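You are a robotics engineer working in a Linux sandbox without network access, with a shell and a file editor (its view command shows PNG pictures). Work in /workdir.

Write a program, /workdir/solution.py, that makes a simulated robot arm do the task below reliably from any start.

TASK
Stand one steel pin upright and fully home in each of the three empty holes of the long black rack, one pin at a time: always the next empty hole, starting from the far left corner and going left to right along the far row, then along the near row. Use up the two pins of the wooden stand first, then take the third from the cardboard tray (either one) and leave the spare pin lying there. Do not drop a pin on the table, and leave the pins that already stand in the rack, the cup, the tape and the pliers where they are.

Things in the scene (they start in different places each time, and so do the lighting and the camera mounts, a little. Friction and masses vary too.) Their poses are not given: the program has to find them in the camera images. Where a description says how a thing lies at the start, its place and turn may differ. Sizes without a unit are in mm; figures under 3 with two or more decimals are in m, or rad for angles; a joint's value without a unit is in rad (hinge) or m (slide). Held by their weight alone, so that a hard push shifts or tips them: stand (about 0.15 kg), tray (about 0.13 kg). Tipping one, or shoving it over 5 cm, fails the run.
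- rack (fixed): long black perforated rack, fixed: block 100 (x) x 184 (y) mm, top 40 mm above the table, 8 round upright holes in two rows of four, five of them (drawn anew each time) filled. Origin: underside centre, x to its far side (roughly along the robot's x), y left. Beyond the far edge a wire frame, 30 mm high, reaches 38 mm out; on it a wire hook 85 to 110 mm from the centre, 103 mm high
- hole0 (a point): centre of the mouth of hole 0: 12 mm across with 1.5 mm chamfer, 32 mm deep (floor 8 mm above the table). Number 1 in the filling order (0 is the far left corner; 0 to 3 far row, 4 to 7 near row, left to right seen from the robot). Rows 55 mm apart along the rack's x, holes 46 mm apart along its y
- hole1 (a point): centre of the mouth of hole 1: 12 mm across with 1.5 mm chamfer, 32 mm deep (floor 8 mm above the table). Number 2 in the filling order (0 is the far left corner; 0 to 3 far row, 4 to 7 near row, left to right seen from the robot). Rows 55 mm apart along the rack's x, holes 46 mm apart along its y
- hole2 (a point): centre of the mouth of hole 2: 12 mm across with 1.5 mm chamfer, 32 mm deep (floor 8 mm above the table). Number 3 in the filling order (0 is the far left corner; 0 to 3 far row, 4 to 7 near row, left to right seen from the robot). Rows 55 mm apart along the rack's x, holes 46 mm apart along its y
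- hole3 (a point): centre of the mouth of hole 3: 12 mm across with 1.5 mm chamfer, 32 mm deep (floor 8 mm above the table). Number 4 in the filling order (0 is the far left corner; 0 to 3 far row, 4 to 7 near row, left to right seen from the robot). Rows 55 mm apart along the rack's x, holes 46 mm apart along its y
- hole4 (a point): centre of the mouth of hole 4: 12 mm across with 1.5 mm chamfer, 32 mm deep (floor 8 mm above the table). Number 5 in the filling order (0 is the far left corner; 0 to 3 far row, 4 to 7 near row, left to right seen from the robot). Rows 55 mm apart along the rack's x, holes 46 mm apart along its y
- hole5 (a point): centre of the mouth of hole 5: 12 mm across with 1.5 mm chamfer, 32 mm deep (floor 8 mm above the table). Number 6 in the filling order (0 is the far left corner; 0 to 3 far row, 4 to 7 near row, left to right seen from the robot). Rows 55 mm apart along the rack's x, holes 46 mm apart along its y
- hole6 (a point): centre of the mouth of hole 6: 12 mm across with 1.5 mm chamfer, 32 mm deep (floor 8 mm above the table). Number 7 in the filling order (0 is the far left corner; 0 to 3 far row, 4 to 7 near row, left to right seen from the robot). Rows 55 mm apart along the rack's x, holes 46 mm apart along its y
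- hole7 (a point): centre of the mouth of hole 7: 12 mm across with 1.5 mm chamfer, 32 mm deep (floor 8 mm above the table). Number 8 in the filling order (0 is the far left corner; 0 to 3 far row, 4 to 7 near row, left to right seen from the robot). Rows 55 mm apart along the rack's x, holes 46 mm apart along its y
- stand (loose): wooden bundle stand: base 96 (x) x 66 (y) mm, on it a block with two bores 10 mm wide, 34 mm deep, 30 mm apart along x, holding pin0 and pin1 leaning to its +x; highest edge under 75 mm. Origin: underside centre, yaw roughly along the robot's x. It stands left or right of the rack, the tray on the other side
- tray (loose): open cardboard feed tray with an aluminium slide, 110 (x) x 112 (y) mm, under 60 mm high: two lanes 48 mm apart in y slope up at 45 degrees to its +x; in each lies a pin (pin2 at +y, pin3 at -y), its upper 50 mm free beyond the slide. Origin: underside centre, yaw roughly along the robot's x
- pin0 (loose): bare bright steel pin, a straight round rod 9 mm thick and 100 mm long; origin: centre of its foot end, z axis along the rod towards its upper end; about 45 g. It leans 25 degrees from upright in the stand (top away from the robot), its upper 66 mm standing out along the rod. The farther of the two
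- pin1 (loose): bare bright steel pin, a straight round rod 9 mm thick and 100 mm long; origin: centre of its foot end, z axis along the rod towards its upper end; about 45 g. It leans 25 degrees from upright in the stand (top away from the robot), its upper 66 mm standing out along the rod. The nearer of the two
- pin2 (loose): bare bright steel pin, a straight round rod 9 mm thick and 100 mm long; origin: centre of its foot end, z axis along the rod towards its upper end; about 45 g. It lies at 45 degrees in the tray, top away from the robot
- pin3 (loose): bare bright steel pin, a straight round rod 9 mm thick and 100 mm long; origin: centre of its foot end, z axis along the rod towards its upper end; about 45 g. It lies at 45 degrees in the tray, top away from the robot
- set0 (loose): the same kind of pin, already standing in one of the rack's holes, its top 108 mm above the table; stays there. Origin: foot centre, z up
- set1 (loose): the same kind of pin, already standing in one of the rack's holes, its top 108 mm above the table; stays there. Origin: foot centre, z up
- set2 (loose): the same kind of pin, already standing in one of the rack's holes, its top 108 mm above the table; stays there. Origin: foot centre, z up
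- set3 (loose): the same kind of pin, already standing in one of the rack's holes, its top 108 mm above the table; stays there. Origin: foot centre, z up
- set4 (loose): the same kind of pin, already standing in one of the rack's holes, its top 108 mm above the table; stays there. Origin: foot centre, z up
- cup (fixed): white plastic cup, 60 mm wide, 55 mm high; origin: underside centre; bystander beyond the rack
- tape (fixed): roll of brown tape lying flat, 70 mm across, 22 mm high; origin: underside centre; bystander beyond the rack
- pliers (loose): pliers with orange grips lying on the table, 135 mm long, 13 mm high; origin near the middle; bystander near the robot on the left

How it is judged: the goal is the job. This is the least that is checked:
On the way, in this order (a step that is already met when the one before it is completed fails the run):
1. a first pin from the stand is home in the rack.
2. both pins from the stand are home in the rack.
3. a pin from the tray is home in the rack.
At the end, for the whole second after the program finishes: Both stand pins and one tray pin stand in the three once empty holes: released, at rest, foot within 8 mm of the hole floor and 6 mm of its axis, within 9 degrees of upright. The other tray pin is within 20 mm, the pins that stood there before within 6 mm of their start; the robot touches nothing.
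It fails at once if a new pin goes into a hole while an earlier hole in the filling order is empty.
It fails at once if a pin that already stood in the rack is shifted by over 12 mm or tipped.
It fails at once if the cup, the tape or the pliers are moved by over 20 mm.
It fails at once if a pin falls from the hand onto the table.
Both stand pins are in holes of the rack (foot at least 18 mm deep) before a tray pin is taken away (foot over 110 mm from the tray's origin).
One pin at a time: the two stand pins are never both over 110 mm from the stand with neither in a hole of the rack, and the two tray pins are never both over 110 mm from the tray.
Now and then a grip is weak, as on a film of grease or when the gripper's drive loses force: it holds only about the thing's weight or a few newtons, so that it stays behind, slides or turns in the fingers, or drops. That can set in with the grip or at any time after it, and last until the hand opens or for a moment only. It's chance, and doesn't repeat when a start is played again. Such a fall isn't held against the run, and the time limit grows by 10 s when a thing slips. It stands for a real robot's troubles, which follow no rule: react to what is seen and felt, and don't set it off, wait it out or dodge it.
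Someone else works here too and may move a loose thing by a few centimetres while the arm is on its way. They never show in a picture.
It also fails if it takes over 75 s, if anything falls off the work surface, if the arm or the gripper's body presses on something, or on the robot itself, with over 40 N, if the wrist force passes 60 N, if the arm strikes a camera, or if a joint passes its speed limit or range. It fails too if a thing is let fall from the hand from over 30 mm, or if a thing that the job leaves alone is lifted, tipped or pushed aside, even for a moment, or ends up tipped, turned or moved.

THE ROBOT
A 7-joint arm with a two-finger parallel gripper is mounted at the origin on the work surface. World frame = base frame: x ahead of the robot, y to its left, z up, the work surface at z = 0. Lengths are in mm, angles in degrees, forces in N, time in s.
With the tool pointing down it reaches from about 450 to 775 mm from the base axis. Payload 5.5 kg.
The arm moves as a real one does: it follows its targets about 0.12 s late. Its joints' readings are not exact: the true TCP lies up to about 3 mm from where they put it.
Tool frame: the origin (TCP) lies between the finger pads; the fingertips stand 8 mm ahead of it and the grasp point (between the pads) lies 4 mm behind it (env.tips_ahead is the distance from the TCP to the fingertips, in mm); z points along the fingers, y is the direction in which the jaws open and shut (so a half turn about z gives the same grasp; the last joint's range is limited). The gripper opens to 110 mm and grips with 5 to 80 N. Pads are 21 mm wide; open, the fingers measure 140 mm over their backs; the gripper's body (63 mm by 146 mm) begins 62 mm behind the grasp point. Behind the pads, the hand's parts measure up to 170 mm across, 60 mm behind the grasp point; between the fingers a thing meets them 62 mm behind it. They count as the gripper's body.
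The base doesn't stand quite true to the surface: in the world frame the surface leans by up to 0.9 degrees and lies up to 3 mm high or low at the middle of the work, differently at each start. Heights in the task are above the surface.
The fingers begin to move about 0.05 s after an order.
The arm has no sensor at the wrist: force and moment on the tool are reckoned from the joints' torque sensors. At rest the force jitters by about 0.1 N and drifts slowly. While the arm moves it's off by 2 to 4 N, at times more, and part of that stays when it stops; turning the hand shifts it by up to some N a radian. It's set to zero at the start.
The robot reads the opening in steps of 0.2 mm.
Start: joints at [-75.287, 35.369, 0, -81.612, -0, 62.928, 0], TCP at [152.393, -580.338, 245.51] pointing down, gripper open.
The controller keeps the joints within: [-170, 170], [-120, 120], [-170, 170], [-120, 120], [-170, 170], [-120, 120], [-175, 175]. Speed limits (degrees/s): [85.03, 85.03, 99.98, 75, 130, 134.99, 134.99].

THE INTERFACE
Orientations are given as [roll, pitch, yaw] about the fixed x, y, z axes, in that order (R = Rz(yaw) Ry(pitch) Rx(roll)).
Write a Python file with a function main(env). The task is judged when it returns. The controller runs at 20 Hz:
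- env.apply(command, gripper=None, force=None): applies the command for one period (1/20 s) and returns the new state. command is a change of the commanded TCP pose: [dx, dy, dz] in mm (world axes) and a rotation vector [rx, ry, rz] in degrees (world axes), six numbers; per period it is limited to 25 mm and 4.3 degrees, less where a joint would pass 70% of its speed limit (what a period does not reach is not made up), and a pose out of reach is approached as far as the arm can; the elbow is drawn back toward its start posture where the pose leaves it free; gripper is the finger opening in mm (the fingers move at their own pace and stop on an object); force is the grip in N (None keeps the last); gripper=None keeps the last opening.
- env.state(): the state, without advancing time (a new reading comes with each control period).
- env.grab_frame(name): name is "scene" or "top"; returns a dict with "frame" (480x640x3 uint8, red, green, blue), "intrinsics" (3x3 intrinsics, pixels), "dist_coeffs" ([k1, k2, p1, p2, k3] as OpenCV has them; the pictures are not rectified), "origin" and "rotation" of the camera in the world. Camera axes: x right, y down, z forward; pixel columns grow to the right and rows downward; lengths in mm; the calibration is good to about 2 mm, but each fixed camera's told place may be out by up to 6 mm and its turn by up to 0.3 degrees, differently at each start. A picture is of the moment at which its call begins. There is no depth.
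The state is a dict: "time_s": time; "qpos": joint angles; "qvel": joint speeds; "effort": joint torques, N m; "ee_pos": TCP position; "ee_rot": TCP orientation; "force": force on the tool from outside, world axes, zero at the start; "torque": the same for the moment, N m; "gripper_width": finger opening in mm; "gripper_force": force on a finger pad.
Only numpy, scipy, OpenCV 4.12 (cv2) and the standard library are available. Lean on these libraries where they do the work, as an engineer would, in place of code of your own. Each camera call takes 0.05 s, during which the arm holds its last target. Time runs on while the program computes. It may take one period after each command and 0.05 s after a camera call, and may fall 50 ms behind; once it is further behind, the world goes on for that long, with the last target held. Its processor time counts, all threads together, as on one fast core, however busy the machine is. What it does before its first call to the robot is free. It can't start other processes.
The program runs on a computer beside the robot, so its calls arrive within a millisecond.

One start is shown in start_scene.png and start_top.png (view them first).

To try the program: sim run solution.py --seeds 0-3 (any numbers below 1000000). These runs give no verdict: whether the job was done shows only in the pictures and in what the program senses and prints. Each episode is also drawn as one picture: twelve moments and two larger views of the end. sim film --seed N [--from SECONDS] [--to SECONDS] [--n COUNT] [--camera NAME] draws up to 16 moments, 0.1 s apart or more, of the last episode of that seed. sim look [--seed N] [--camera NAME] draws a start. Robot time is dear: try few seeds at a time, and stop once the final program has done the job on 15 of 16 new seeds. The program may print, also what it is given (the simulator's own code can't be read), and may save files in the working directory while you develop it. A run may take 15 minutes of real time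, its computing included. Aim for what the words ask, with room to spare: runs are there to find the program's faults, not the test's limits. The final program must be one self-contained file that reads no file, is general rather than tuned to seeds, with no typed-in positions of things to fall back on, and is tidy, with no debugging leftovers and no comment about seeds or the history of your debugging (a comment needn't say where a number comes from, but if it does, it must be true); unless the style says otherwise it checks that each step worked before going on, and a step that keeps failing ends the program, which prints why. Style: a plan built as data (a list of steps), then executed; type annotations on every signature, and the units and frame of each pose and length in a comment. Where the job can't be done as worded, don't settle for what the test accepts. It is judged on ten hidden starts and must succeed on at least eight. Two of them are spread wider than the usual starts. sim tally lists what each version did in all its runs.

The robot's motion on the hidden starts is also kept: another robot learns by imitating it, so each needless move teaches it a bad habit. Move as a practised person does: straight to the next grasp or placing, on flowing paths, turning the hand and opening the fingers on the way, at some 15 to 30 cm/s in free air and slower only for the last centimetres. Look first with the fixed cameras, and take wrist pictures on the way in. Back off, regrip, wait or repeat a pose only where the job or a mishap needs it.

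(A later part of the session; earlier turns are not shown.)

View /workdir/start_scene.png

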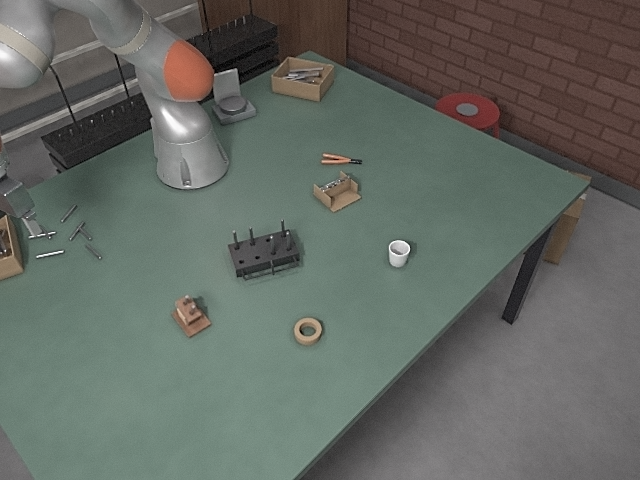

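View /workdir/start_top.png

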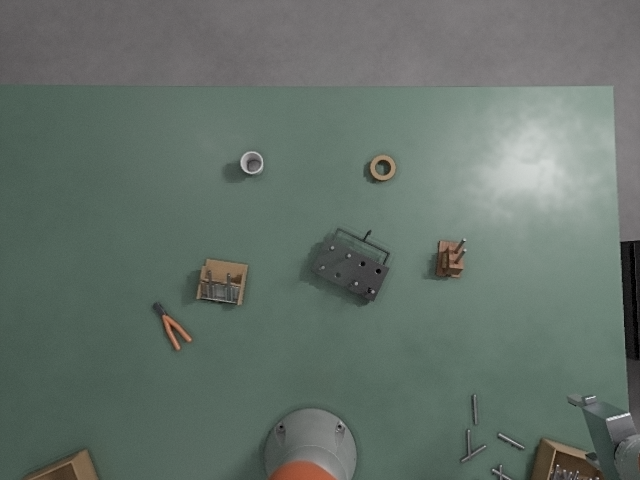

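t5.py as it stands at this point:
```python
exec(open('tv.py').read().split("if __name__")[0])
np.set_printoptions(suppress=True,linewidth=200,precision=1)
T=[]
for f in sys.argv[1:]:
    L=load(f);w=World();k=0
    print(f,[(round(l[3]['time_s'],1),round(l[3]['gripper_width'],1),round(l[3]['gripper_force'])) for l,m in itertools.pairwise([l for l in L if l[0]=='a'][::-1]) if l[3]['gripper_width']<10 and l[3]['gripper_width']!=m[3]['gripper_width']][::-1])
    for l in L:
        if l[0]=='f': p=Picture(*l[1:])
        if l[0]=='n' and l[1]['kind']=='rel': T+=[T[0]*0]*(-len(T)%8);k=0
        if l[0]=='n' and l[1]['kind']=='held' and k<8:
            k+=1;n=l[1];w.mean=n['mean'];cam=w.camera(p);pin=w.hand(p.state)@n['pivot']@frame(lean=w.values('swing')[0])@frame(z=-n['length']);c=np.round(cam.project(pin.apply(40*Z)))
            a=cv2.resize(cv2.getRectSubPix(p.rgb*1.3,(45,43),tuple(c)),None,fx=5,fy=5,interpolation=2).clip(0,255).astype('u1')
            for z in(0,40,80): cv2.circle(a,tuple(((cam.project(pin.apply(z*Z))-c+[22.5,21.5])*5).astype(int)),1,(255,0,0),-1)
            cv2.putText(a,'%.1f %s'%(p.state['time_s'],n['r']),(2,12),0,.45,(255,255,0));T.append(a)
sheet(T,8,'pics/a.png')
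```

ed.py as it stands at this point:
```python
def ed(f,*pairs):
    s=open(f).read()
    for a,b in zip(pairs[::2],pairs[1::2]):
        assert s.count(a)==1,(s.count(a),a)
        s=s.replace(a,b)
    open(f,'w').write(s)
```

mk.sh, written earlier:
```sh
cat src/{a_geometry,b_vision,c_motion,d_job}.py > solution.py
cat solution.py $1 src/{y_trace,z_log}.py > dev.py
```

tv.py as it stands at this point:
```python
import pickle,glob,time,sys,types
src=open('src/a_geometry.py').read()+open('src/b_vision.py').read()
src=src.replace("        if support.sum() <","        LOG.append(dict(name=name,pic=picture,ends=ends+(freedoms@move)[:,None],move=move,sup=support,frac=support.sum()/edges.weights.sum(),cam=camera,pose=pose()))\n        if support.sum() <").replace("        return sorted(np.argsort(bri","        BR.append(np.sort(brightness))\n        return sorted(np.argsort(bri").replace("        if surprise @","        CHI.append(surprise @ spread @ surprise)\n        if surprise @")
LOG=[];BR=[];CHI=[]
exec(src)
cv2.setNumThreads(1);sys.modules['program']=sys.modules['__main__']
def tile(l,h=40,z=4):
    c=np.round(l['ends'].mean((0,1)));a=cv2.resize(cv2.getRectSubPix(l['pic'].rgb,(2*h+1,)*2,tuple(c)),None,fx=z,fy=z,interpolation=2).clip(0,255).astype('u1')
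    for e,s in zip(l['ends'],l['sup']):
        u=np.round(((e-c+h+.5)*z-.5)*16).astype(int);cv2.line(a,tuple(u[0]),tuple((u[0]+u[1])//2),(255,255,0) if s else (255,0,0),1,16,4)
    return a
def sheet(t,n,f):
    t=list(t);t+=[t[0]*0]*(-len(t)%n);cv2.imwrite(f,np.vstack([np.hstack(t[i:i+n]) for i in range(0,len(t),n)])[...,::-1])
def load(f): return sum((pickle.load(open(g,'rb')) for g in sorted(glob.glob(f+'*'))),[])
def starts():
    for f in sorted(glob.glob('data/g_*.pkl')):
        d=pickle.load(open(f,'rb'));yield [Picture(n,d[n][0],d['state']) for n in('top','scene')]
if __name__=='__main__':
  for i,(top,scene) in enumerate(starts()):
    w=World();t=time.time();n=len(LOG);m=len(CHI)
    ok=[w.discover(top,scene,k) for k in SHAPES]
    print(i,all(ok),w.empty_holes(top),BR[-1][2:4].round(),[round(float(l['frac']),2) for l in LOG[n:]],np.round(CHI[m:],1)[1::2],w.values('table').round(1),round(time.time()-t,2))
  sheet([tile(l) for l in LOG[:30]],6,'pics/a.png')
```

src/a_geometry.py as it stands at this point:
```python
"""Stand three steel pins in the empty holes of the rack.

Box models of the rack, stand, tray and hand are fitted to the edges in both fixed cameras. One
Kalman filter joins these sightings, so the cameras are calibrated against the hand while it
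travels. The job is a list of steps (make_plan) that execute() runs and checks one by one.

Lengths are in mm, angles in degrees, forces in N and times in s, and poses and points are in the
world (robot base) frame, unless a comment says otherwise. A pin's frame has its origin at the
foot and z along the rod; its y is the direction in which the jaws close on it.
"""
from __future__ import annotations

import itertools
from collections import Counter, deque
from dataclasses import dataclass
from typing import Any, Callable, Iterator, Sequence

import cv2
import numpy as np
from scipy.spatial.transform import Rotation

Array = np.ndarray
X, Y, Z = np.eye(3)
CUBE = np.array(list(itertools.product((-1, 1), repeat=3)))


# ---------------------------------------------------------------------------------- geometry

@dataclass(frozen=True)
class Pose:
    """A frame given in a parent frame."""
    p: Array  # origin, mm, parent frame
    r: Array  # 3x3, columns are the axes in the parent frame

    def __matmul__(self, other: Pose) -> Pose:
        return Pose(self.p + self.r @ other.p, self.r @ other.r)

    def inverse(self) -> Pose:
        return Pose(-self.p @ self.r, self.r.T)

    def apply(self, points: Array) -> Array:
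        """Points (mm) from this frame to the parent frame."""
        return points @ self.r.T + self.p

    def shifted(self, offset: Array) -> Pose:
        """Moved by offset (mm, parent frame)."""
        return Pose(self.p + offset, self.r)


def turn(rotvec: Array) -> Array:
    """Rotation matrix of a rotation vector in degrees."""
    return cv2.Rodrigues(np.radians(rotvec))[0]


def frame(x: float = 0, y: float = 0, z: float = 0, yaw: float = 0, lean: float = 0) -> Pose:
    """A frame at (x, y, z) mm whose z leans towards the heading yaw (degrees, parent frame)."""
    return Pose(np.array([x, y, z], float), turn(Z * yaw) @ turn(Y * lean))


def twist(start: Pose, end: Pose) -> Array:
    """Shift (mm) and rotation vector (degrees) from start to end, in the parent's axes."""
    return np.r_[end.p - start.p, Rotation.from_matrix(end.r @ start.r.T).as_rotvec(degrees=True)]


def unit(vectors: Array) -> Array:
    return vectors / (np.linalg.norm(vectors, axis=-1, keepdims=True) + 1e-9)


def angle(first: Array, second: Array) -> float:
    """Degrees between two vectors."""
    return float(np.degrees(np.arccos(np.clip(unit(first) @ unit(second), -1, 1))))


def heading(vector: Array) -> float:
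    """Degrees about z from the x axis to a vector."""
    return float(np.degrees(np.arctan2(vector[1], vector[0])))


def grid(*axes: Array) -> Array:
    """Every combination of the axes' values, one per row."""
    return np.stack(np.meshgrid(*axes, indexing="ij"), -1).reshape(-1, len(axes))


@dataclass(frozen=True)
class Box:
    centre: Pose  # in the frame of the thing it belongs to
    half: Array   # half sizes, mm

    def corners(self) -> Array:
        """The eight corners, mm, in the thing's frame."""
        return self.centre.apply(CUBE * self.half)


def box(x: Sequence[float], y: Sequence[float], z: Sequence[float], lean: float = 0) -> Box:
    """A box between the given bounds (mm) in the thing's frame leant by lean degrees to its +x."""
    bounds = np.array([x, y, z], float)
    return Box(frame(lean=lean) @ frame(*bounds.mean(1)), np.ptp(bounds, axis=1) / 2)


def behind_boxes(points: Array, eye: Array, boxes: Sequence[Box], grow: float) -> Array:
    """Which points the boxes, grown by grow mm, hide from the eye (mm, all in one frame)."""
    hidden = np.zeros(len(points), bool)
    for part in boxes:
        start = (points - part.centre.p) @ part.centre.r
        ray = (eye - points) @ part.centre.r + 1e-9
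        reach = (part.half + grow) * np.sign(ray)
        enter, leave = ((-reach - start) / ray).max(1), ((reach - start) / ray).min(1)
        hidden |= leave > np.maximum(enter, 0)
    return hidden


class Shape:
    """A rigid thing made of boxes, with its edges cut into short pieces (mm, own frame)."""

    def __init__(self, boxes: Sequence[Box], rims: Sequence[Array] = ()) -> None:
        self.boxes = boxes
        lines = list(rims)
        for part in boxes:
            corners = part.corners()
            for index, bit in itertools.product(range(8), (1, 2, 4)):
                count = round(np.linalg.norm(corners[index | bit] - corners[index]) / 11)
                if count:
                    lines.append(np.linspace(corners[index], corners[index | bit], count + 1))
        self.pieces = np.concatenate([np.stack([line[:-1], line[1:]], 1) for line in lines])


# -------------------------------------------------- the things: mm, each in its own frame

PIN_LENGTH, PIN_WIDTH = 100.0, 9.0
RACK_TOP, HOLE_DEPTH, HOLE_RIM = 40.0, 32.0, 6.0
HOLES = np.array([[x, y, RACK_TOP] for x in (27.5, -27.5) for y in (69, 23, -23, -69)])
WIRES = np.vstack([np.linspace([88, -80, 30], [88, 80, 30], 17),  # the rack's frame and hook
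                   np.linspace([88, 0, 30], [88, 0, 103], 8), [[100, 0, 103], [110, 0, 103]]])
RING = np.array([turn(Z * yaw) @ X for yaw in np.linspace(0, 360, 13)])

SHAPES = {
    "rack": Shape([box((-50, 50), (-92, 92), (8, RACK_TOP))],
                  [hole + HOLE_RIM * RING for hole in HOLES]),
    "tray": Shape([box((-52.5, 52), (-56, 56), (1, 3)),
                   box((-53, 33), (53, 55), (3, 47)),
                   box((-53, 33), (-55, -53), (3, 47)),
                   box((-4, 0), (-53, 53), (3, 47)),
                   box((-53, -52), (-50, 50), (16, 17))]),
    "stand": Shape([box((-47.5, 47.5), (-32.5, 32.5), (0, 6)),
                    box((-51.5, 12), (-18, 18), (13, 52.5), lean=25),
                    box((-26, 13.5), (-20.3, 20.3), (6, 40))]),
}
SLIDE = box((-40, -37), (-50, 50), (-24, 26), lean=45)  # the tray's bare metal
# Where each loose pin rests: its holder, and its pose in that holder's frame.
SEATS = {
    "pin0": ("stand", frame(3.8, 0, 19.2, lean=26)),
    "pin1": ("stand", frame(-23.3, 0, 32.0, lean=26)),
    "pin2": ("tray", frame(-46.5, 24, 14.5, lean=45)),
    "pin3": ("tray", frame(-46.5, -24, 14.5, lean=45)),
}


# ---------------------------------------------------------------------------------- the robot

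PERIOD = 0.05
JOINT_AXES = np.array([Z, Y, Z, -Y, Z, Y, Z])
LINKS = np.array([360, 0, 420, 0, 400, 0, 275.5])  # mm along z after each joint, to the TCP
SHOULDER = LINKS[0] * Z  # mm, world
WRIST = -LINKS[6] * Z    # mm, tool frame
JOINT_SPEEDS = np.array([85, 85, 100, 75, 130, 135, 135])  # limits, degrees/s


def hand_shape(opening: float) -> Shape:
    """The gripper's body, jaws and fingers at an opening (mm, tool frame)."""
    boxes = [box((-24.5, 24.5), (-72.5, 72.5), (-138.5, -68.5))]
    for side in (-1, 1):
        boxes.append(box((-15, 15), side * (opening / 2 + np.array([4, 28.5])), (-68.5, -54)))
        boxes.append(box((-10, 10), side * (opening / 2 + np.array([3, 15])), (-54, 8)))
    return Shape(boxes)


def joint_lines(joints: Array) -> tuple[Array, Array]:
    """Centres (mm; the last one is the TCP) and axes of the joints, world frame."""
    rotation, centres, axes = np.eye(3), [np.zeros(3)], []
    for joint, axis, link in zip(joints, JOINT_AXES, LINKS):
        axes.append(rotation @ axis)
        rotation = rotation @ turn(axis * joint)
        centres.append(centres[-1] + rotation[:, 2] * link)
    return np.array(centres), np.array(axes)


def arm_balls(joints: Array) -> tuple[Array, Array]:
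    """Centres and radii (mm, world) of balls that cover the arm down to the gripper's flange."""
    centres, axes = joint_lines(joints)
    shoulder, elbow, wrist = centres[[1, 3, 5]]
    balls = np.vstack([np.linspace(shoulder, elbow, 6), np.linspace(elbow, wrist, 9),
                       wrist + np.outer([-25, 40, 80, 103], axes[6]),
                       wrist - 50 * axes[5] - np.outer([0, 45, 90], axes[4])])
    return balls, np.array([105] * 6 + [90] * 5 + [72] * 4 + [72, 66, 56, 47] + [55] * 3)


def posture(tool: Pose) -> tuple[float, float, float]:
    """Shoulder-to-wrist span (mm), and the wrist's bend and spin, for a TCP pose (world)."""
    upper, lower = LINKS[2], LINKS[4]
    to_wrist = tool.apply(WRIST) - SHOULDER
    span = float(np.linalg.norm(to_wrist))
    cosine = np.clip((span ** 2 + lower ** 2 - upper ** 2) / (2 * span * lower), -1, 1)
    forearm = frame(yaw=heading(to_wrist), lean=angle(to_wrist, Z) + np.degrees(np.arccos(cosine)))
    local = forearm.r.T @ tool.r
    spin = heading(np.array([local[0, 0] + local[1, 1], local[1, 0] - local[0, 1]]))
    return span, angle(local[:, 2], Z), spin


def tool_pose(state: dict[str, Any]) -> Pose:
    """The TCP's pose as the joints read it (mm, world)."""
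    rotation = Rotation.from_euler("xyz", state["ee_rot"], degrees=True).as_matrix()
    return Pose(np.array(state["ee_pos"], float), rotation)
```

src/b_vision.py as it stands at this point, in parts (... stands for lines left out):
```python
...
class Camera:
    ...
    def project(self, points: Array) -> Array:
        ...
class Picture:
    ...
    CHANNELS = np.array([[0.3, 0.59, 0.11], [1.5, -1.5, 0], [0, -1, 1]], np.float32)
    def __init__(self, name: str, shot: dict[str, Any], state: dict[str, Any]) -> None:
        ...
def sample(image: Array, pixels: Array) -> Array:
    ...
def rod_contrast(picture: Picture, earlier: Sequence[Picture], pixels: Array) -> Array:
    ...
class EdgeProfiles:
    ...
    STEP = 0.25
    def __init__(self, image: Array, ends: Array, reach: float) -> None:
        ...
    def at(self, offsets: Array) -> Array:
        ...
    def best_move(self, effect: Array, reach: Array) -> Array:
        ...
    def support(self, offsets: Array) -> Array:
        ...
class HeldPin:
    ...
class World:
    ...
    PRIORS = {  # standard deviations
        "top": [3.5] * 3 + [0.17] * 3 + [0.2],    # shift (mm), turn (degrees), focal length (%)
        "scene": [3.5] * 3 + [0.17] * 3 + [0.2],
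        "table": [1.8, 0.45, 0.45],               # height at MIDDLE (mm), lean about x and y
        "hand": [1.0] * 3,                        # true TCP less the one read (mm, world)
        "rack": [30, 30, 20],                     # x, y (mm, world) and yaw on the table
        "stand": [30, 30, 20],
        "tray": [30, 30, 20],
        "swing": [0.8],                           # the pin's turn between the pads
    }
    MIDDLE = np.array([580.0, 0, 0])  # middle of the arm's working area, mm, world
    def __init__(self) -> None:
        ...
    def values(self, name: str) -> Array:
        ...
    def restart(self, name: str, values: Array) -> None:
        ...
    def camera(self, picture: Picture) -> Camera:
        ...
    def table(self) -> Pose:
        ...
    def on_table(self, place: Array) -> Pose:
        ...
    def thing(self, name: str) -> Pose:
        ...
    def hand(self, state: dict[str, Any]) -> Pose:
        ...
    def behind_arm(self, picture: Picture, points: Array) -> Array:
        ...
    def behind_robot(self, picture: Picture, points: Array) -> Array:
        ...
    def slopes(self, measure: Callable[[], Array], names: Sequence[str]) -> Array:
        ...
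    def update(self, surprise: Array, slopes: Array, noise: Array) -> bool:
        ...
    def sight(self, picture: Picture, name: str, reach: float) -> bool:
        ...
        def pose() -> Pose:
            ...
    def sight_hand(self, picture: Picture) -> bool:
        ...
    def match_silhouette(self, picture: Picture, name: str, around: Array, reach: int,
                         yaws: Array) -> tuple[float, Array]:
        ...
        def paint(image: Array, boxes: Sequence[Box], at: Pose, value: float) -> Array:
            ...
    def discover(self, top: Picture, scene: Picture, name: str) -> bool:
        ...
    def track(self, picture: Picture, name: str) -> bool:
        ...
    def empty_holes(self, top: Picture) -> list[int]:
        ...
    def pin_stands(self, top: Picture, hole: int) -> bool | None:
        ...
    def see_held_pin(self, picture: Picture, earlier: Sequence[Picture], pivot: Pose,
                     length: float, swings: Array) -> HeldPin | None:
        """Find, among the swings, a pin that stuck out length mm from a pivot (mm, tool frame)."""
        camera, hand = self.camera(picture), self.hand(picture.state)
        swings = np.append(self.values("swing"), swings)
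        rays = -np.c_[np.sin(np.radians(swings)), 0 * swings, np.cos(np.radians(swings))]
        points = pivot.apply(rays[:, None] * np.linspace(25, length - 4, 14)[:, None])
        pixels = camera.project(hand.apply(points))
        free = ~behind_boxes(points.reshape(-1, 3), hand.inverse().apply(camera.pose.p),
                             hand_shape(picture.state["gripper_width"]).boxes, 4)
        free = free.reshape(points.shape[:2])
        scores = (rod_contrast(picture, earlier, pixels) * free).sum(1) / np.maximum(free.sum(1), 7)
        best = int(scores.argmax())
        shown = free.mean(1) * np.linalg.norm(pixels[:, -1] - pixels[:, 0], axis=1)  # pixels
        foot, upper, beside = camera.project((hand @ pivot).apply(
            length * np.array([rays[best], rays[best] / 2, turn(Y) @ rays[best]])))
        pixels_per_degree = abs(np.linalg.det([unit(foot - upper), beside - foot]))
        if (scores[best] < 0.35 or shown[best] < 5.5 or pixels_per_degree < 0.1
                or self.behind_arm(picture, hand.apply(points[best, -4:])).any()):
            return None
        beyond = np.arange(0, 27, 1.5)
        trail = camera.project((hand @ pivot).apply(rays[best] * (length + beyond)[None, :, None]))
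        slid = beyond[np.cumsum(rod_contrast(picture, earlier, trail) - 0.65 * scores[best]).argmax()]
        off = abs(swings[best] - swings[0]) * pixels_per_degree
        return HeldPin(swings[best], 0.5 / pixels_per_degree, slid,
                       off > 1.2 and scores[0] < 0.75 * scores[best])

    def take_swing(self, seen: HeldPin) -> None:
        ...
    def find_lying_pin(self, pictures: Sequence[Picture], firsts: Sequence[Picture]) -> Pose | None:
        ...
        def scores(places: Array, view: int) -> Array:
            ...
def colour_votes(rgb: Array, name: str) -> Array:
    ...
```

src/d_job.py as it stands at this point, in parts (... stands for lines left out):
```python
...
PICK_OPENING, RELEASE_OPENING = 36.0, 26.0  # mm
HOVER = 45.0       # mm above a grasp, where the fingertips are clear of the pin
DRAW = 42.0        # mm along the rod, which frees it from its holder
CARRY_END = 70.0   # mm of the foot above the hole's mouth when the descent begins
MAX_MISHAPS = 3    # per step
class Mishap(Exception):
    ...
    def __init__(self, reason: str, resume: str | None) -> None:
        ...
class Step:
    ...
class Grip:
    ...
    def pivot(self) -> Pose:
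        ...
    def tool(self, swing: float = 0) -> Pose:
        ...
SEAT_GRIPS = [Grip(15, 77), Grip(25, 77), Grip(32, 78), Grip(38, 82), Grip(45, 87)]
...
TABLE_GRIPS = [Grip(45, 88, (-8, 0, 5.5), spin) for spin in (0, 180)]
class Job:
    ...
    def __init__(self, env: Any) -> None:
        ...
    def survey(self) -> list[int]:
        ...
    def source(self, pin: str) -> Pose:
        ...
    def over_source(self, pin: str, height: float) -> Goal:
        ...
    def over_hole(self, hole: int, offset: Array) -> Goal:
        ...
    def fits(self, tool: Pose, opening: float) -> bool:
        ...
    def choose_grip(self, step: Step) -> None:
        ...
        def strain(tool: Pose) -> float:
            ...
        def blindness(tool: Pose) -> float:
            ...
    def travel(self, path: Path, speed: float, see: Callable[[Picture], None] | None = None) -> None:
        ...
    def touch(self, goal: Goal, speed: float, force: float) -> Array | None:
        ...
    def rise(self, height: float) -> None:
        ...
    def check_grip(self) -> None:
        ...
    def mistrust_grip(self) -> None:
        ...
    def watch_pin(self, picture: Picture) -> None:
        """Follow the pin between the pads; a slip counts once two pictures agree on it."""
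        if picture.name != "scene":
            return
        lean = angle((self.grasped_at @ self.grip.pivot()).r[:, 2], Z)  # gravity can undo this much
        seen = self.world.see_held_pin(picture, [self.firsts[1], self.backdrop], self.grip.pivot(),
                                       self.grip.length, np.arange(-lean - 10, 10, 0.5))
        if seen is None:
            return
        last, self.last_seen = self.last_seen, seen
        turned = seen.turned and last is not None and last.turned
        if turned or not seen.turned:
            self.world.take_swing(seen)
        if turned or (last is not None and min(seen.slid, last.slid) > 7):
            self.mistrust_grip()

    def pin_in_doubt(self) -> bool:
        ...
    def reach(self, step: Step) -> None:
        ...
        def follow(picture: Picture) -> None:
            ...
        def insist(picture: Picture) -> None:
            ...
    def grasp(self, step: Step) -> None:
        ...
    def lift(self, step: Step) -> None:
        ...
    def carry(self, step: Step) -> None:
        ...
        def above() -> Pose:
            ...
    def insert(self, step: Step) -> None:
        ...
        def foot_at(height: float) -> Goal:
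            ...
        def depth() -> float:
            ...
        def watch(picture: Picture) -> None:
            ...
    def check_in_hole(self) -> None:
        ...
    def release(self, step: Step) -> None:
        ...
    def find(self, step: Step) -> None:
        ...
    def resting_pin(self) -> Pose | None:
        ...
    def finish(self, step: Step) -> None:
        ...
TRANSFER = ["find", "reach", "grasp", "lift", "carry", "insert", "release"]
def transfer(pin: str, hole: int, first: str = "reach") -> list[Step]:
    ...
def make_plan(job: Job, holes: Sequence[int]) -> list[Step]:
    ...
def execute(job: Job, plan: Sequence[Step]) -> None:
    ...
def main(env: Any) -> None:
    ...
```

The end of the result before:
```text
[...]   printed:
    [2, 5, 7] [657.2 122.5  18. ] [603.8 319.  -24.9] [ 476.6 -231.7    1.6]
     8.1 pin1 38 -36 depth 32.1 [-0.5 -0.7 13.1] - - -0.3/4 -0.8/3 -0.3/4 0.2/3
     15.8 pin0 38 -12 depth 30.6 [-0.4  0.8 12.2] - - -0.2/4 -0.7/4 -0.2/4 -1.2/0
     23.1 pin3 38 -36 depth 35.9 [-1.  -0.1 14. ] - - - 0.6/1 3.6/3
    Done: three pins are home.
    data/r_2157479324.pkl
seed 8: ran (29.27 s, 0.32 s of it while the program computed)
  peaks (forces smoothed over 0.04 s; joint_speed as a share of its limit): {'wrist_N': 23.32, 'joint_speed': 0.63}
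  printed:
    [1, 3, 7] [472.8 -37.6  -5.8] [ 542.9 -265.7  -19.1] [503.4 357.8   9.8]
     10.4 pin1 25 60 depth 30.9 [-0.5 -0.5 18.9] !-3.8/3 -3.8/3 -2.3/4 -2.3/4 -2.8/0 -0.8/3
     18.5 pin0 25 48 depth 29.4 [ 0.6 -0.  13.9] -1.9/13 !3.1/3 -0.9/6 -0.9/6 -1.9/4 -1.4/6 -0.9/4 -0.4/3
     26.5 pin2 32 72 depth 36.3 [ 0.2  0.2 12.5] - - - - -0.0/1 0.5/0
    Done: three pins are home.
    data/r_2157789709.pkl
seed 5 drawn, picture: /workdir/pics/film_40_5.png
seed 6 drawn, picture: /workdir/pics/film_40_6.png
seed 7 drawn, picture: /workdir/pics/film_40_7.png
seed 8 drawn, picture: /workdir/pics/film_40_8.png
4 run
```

```bash
cd /workdir; export OMP_NUM_THREADS=1; sed -i "s/n\['r'\]),(2/n['r'] and np.array(n['r'])),(2/" t5.py; python3 t5.py data/r_2157565251.pkl data/r_2157479324.pkl data/r_2157789709.pkl
```

View /workdir/pics/a.png

View /workdir/pics/film_40_8.png

```text
data/r_2157565251.pkl [(6.0, 8.5, 24), (7.2, 8.0, 70), (15.6, 8.5, 24), (23.0, 8.5, 24)]
data/r_2157479324.pkl [(3.5, 8.5, 24), (11.5, 8.5, 24), (18.6, 8.5, 24)]
data/r_2157789709.pkl [(6.0, 8.5, 24), (13.9, 8.5, 24), (21.5, 8.5, 24)]
```

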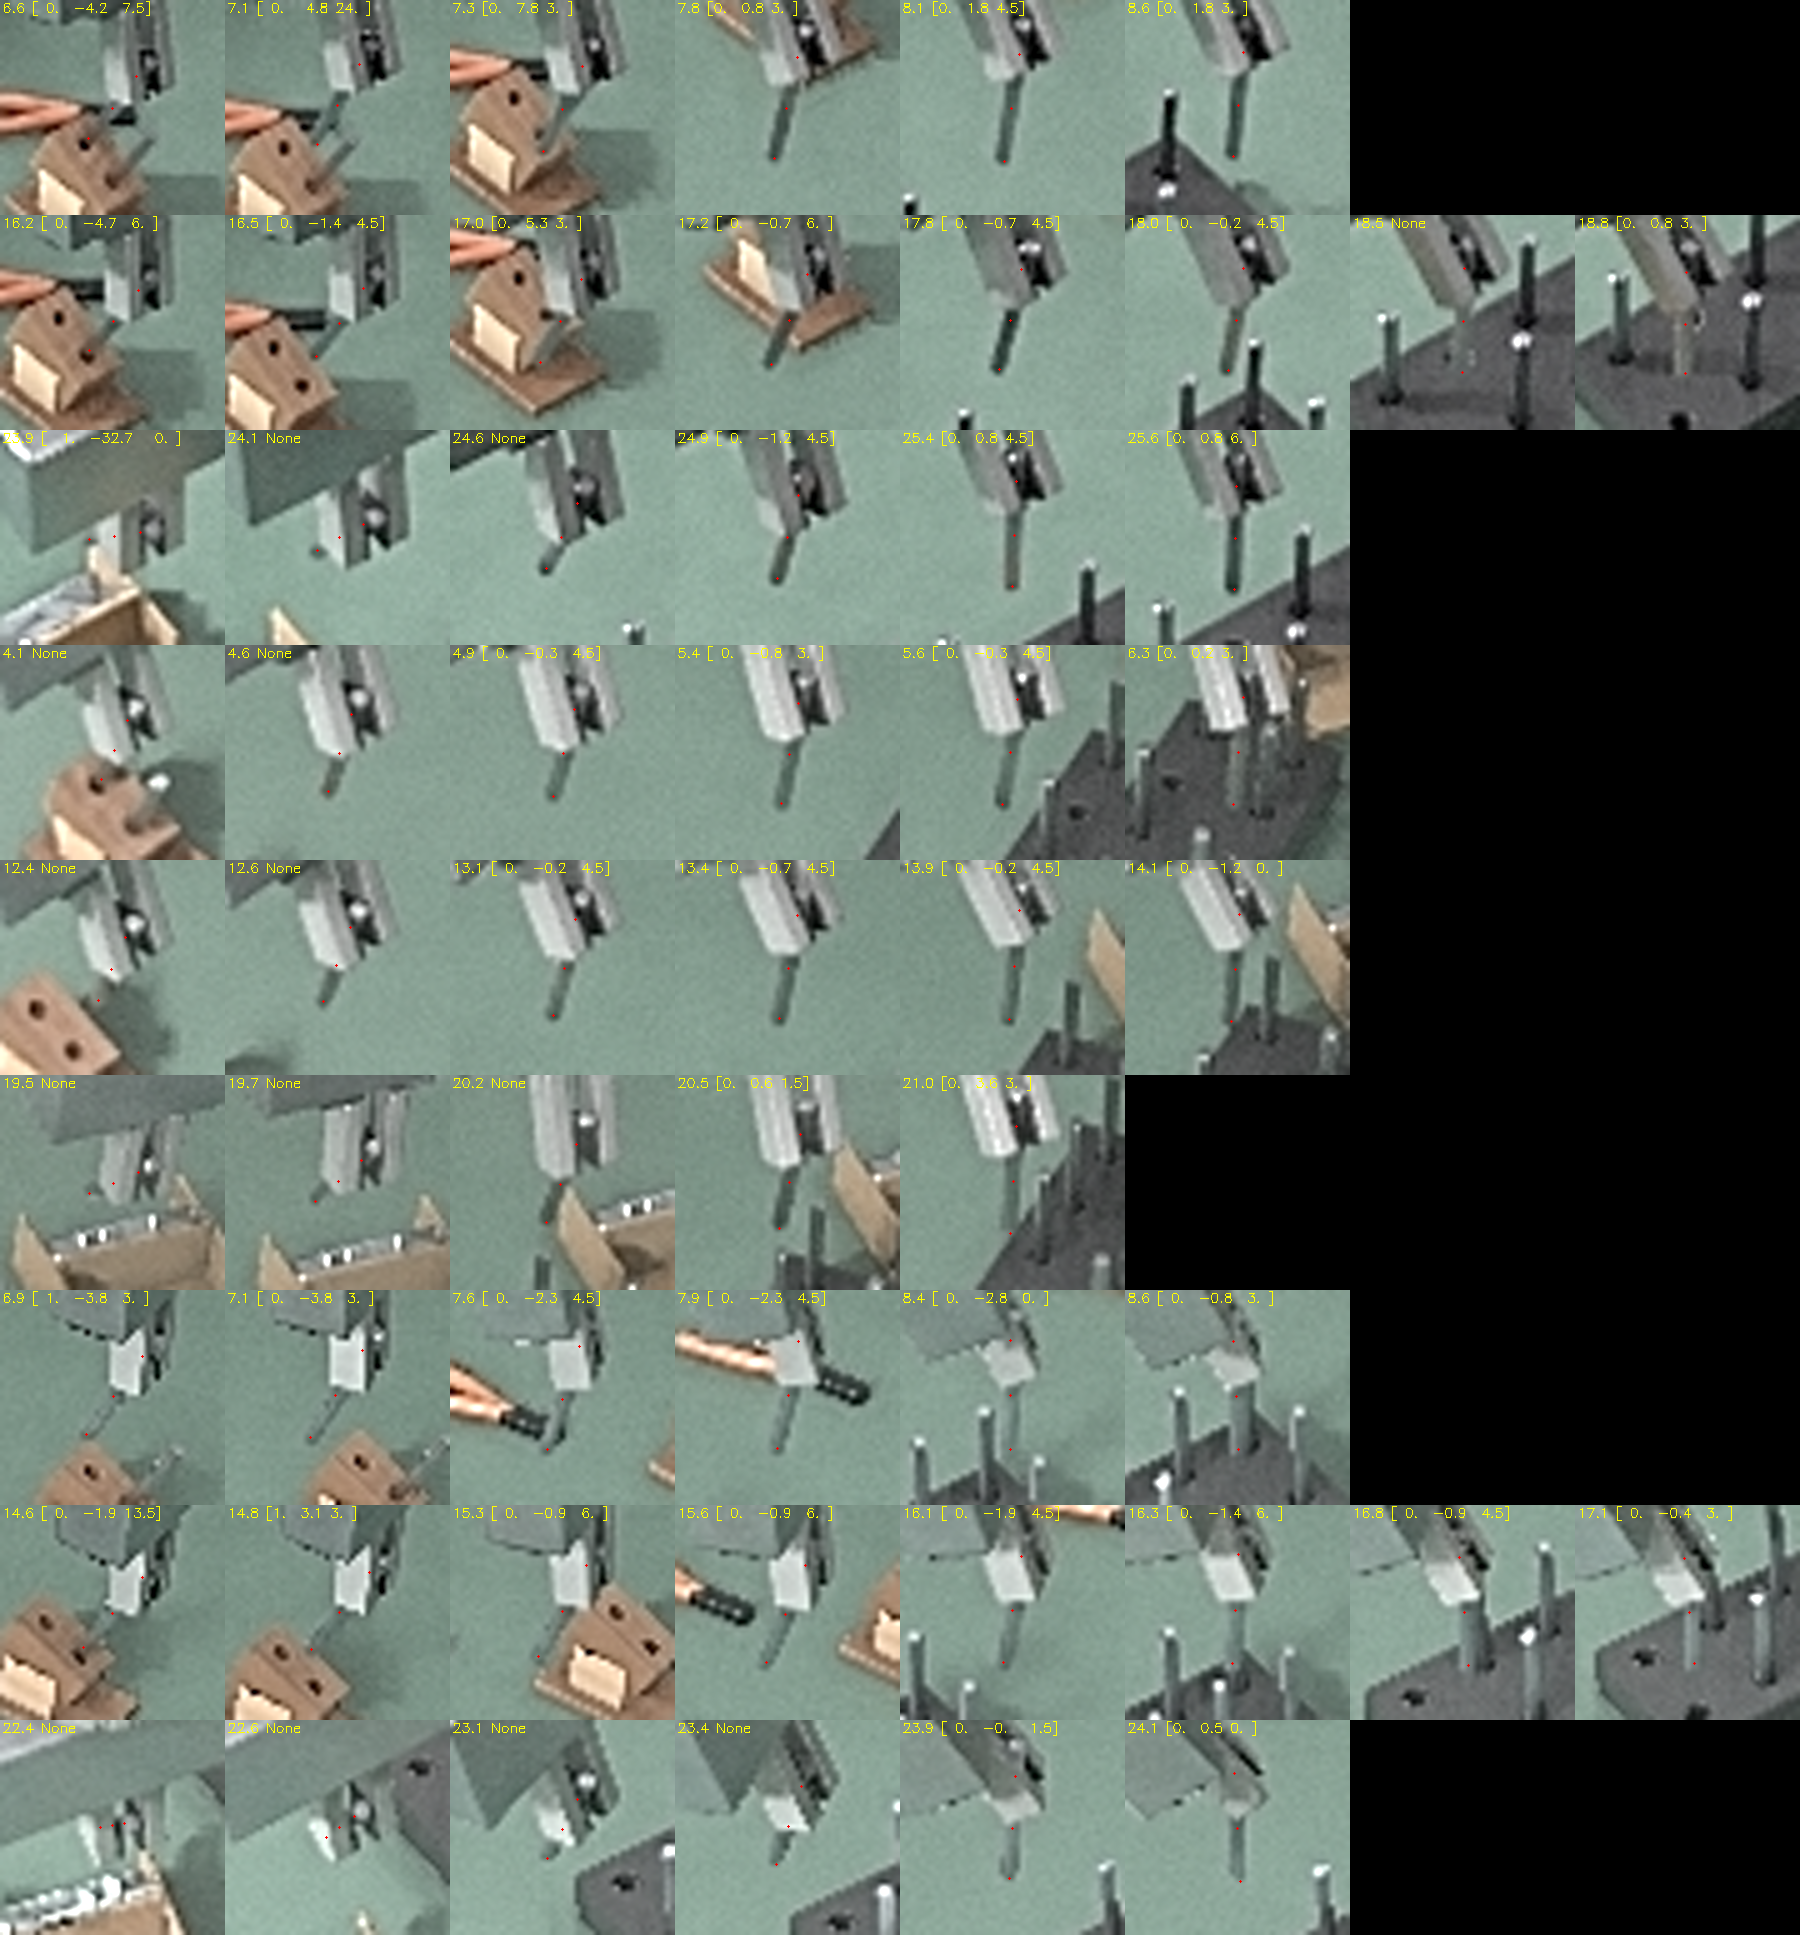

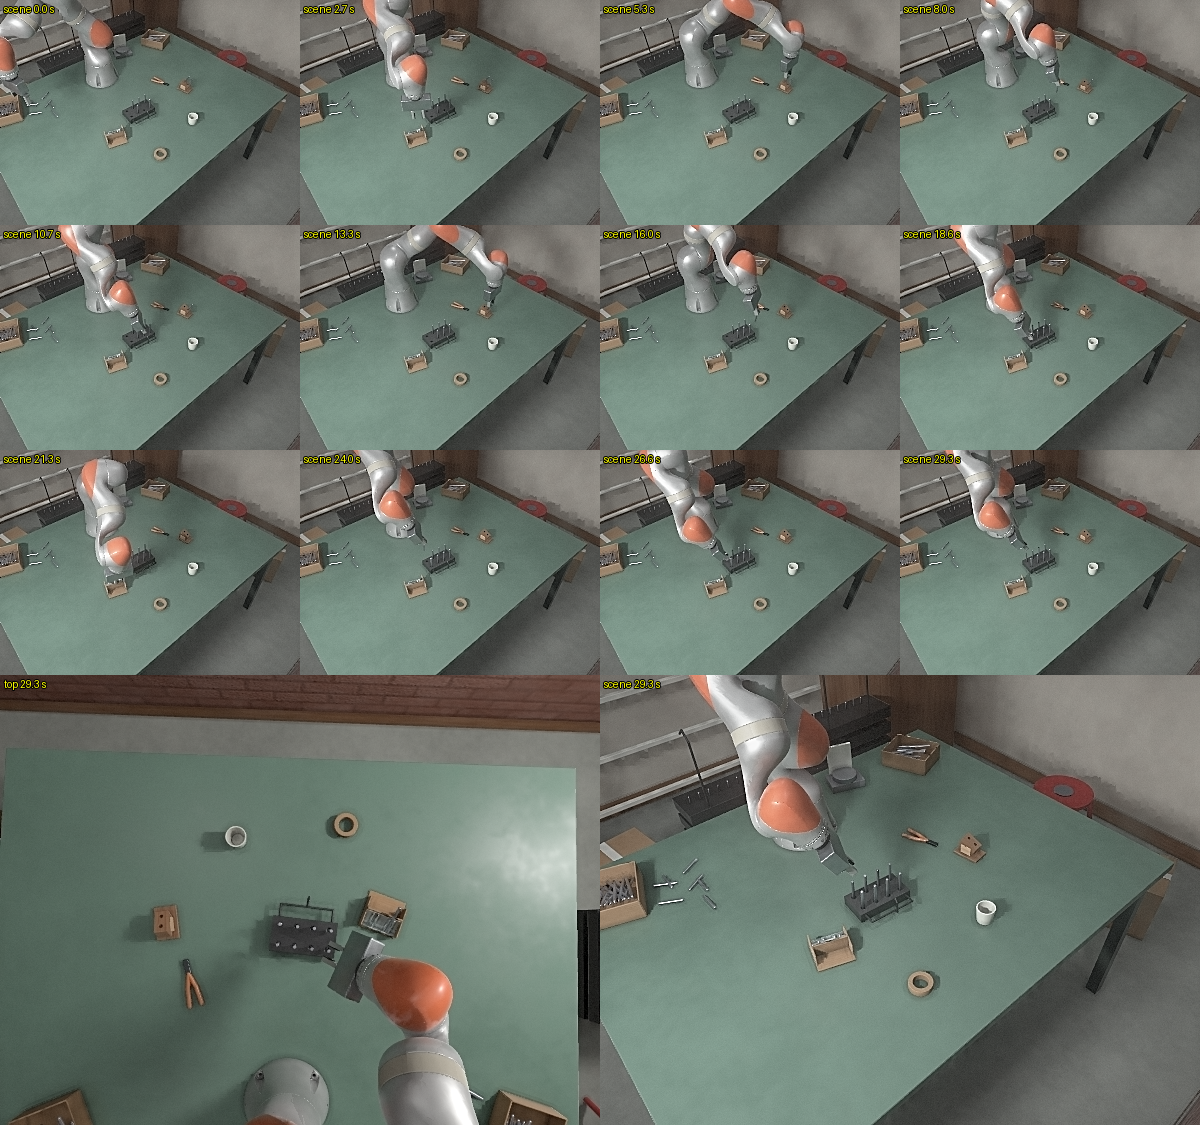

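```bash
cd /workdir; export OMP_NUM_THREADS=1; python3 - <<'E'
from ed import ed
ed('src/a_geometry.py',"frame(-46.5, 24, 14.5,","frame(-46.0, 24, 16.0,","frame(-46.5, -24, 14.5,","frame(-46.0, -24, 16.0,")
ed('src/b_vision.py',"0.5 / pixels_per_degree, slid","0.2 / scores[best] ** 2 / pixels_per_degree, slid")
ed('src/d_job.py','''        if picture.name != "scene":
''','''        if picture.name != "scene" or np.linalg.norm(self.arm.pose().p - self.grasped_at.p) < 100:
''',"last.slid) > 7","last.slid) > 10")
E
cat > t7.py <<'E'
exec(open('tv.py').read().split("if __name__")[0])
import copy
np.set_printoptions(suppress=True,linewidth=200,precision=1);rng=np.random.default_rng(0);TT=[]
for f in sorted(glob.glob('data/r_*.pkl.0')):
    L=load(f[:-2]);w=World();P=[Picture(*l[1:]) for l in L[:2]]
    for k in('rack','stand','tray'):w.discover(*P,k)
    w.sight_hand(P[1]);w.sight_hand(P[0]);n=0;o=[]
    for l in L[2:]:
        if l[0]=='n' and l[1]['kind']=='rel': n+=1;print(k,*o[-9:]);o=[]
        if l[0]=='f' and n<3:
            p=Picture(*l[1:]);w.sight_hand(p);k='stand' if n<2 else 'tray'
            if p.state['gripper_width']>30:
                v=copy.deepcopy(w);t=time.time();fa=v.track(p,k);TT.append(time.time()-t)
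                v=copy.deepcopy(w);v.mean[v.part[k]]+=np.r_[unit(rng.normal(size=2))*rng.uniform(15,50),rng.uniform(-15,15)];r=v.track(p,k)
                s=SEATS['pin0' if n<2 else 'pin2'][1];e=np.linalg.norm((v.thing(k)@s).apply(80*Z)-(w.thing(k)@s).apply(80*Z))
                o.append(p.name[0]+'F'*int(fa)+('%.1f%s'%(e,'' if v.seen_by[k] else '?') if r else '-'))
        LOG.clear()
print(max(TT))
E
python3 t7.py
cat > src/x_miss.py <<'E'

_oh=Job.over_hole;_rng=np.random.default_rng();_off={}
def _oh2(j,h,o):
    if h not in _off: _off[h]=np.r_[unit(_rng.normal(size=2))*(3,4.5,6)[len(_off)],0];print(' INJECT',_off[h])
    return _oh(j,h,o+_off[h])
Job.over_hole=_oh2
E
cat > src/x_drop.py <<'E'

_cg=Job.check_grip;_done=[]
def _cg2(j):
    if j.holding and not _done and np.linalg.norm((j.arm.pose().p-j.grasped_at.p)[:2])>60: _done.append(1);j.arm.opening=11;print(' INJECT drop')
    elif _done and len(_done)<5:
        _done.append(1)
        if len(_done)==5: j.arm.opening=0
    _cg(j)
Job.check_grip=_cg2
E
bash mk.sh src/x_miss.py; sim run dev.py --seeds 9-10;  bash mk.sh src/x_drop.py; sim run dev.py --seeds 11-12
```

```text
stand s0.5 t0.1 s0.9 s0.9 t0.7 s0.7 s0.8 t0.4 s1.1
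stand t0.4 s0.5 s0.9 t0.7 s0.9 s0.9 t- s1.0 s1.3
tray s1.0 s1.0 t- s0.6 s0.8
stand t0.4 s2.2 s0.7 t0.4 s1.6 s1.2 t- s1.0 s2.0
stand s1.5 s1.6 t0.5 s1.3 s1.1 t- s1.7
tray s0.8 t1.3 s0.7 s0.6 t- s0.7
stand s0.4 t0.4 s0.3 s- t- s0.9 s1.9 t- s1.0
stand s0.2 t0.7 s- s- t- s0.4 s0.1 t-
tray t- s0.9 s0.9 t- s0.7 s1.1
stand t1.3 s4.9 s2.3 t0.5 s- s- t- s0.7 s2.0
stand s2.1 s3.7 t0.3 s2.2 s0.5 t- s0.5 s0.4 t-
tray t1.9 s1.2 s1.0 t- s1.0 s1.2
0.03805375099182129
seed 9: ran (36.33 s, 0.47 s of it while the program computed)
  peaks (forces smoothed over 0.04 s; joint_speed as a share of its limit): {'wrist_N': 23.49, 'joint_speed': 0.64}
  printed:
    [0, 4, 7] [619.   -5.2  24.8] [ 528.1 -271.4  -10.9] [511.7 174.1 -11.3]
     INJECT [3.  0.5 0. ]
    pin1 met the rim of hole 0; trying [-2.   3.5] mm off
     9.6 pin1 38 -36 depth 31.5 [-1.6 -3.9 15.4] 1.2/7 1.7/9 3.2/9
     INJECT [-0.7  4.4  0. ]
    pin0 met the rim of hole 4; trying [-2.   3.5] mm off
    pin0 met the rim of hole 4; trying [ 2.  -3.5] mm off
     17.9 pin0 32 -48 depth 33.7 [-1.5  0.7 20.5] -1.2/1 1.3/4
     INJECT [-0.7 -6.   0. ]
    pin2 met the rim of hole 7; trying [-2.   3.5] mm off
    pin2 met the rim of hole 7; trying [ 2.  -3.5] mm off
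    pin2 met the rim of hole 7; trying [3.5 2. ] mm off
    pin2 met the rim of hole 7; trying [-3.5 -2. ] mm off
    pin2 met the rim of hole 7; trying [-4.  0.] mm off
    pin2 met the rim of hole 7; trying [4. 0.] mm off
    pin2 met the rim of hole 7; trying [2.  3.5] mm off
    pin2 met the rim of hole 7; trying [0.8 4.8] mm off
     33.6 pin2 38 -24 depth 32.9 [-0.8  0.  11.3] - - -1.2/1 1.3/4
    Done: three pins are home.
    data/r_2159214827.pkl
seed 10: ran (64.41 s, 0.46 s of it while the program computed)
  peaks (forces smoothed over 0.04 s; joint_speed as a share of its limit): {'wrist_N': 38.12, 'joint_speed': 0.67}
  printed:
    [3, 4, 5] [589.3 -16.1 -20.1] [573.3 304.1  -2.6] [ 479.5 -311.     3.2]
     INJECT [2.7 1.3 0. ]
    pin1 met the rim of hole 3; trying [-2.   3.5] mm off
    pin1 met the rim of hole 3; trying [ 2.  -3.5] mm off
    pin1 met the rim of hole 3; trying [3.5 2. ] mm off
    pin1 met the rim of hole 3; trying [-3.5 -2. ] mm off
     11.5 pin1 32 36 depth 33.6 [-1.1  0.2 17. ] - -0.2/1 0.8/0
     INJECT [3.3 3.  0. ]
    pin0 met the rim of hole 4; trying [-2.   3.5] mm off
    pin0 met the rim of hole 4; trying [ 2.  -3.5] mm off
    pin0 met the rim of hole 4; trying [3.5 2. ] mm off
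    pin0 met the rim of hole 4; trying [-3.5 -2. ] mm off
     22.1 pin0 32 12 depth 32.3 [-0.4 -0.7  9.9] - - -0.7/3 0.3/4 -0.7/3
     INJECT [-5.8 -1.7  0. ]
    pin3 met the rim of hole 5; trying [-2.   3.5] mm off
    pin3 met the rim of hole 5; trying [-3.5  2.4] mm off
    pin3 met the rim of hole 5; trying [-5.2  2. ] mm off
    pin3 met the rim of hole 5; trying [-7.   2.1] mm off
    pin3 met the rim of hole 5; trying [-8.7  1.6] mm off
    pin3 met the rim of hole 5; trying [-10.5   1.3] mm off
    pin3 met the rim of hole 5; trying [ 2.  -3.5] mm off
    pin3 met the rim of hole 5; trying [ 0.3 -4.2] mm off
    pin3 met the rim of hole 5; trying [-1.3 -4.8] mm off
    pin3 met the rim of hole 5; trying [-3.1 -5. ] mm off
    insert (pin3, hole 5): the pin doesn't find the hole @37.7
    pin3 met the rim of hole 5; trying [-2.   3.5] mm off
    pin3 met the rim of hole 5; trying [ 2.  -3.5] mm off
    pin3 met the rim of hole 5; trying [3.5 2. ] mm off
    pin3 met the rim of hole 5; trying [-3.5 -2. ] mm off
    pin3 met the rim of hole 5; trying [-4.  0.] mm off
    pin3 met the rim of hole 5; trying [4. 0.] mm off
    pin3 met the rim of hole 5; trying [2.  3.5] mm off
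    pin3 met the rim of hole 5; trying [-2.  -3.5] mm off
    pin3 met the rim of hole 5; trying [0. 0.] mm off
    pin3 met the rim of hole 5; trying [0. 0.] mm off
    insert (pin3, hole 5): the pin doesn't find the hole @49.4
    pin3 met the rim of hole 5; trying [-2.   3.5] mm off
    pin3 met the rim of hole 5; trying [ 2.  -3.5] mm off
    pin3 met the rim of hole 5; trying [3.5 2. ] mm off
    pin3 met the rim of hole 5; trying [-3.5 -2. ] mm off
    pin3 met the rim of hole 5; trying [-4.  0.] mm off
    pin3 met the rim of hole 5; trying [4. 0.] mm off
    pin3 met the rim of hole 5; trying [2.  3.5] mm off
    pin3 met the rim of hole 5; trying [-2.  -3.5] mm off
    pin3 met the rim of hole 5; trying [0. 0.] mm off
     61.8 pin3 32 48 depth 8.3 [-1.1  1.8 38.7] - - 0.3/1 0.3/1 -0.2/1 0.8/0 0.8/1 0.8/0 1.3/0
    Done: three pins are home.
    data/r_2159467085.pkl
seed 9 drawn, picture: /workdir/pics/film_42_9.png
seed 10 drawn, picture: /workdir/pics/film_42_10.png
2 run
seed 11: ran (36.92 s, 0.42 s of it while the program computed)
  peaks (forces smoothed over 0.04 s; joint_speed as a share of its limit): {'wrist_N': 42.57, 'joint_speed': 0.67}
  printed:
    [2, 3, 6] [593.8  -8.6  -0. ] [ 464.5 -382.9  -23.5] [386.2 352.3 -13.9]
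     INJECT drop
     mistrust 7.0 0.0
    carry (pin1, hole 2): the pin slipped out of the fingers @7.2
     lying (array([647.4, 211.4,   3.9]), array([-0.9,  0.4, -0. ]))
     lying (array([649. , 212. ,   3.9]), array([-0.9,  0.3, -0. ]))
     18.8 pin1 45 96 depth 38.3 [ 0.5  0.6 12.9] 0.0/0 2.2/0 5.7/0 4.2/0 - - -2.3/0 -4.8/0 -
     26.7 pin0 38 0 depth 30.0 [-0.5 -0.1  9.2] -0.2/10 - -2.2/3 -2.7/0 -4.7/0 0.3/7
     34.1 pin2 32 36 depth 33.2 [ 0.9 -2.  12.3] - - - 0.3/3 -1.7/0
    Done: three pins are home.
    data/r_2160712661.pkl
seed 12: ran (45.28 s, 0.68 s of it while the program computed)
  peaks (forces smoothed over 0.04 s; joint_speed as a share of its limit): {'wrist_N': 33.23, 'joint_speed': 0.58}
  printed:
    [1, 4, 7] [625.8 145.4 -18.2] [533.8 304.1 -15.2] [ 458.8 -368.2  -42.8]
     INJECT drop
     mistrust 4.2 0.0
    carry (pin1, hole 1): the pin slipped out of the fingers @4.4
     lying None
     lying (array([ 725.3, -284.3,    8.9]), array([-1.,  0., -0.]))
     lying (array([ 625. , -283.4,    8.7]), array([ 1., -0.,  0.]))
     mistrust 11.9 6.923626810312271
    lift (pin1, hole 1): the pin slipped out of the fingers @12.1
     lying None
     lying (array([ 727.3, -283.7,    8.8]), array([-1.,  0., -0.]))
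     lying (array([ 725. , -284.3,    8.8]), array([-1.,  0., -0.]))
     26.7 pin1 45 96 depth 30.3 [-0.1 -0.4 11.2] 0.0/1 -0.6/1 - 8.4/1 6.9/0 3.9/0 -4.1/3 2.9/3
     35.6 pin0 32 0 depth 30.8 [-0.6  2.5 14.1] - - - 1.5/12 0.2/4 2.0/0 2.5/3
     42.4 pin3 32 0 depth 33.2 [-1.6  0.5 10.3] - - 0.8/6 -2.2/1
    Done: three pins are home.
    data/r_2160665414.pkl
seed 11 drawn, picture: /workdir/pics/film_44_11.png
seed 12 drawn, picture: /workdir/pics/film_44_12.png
2 run
```

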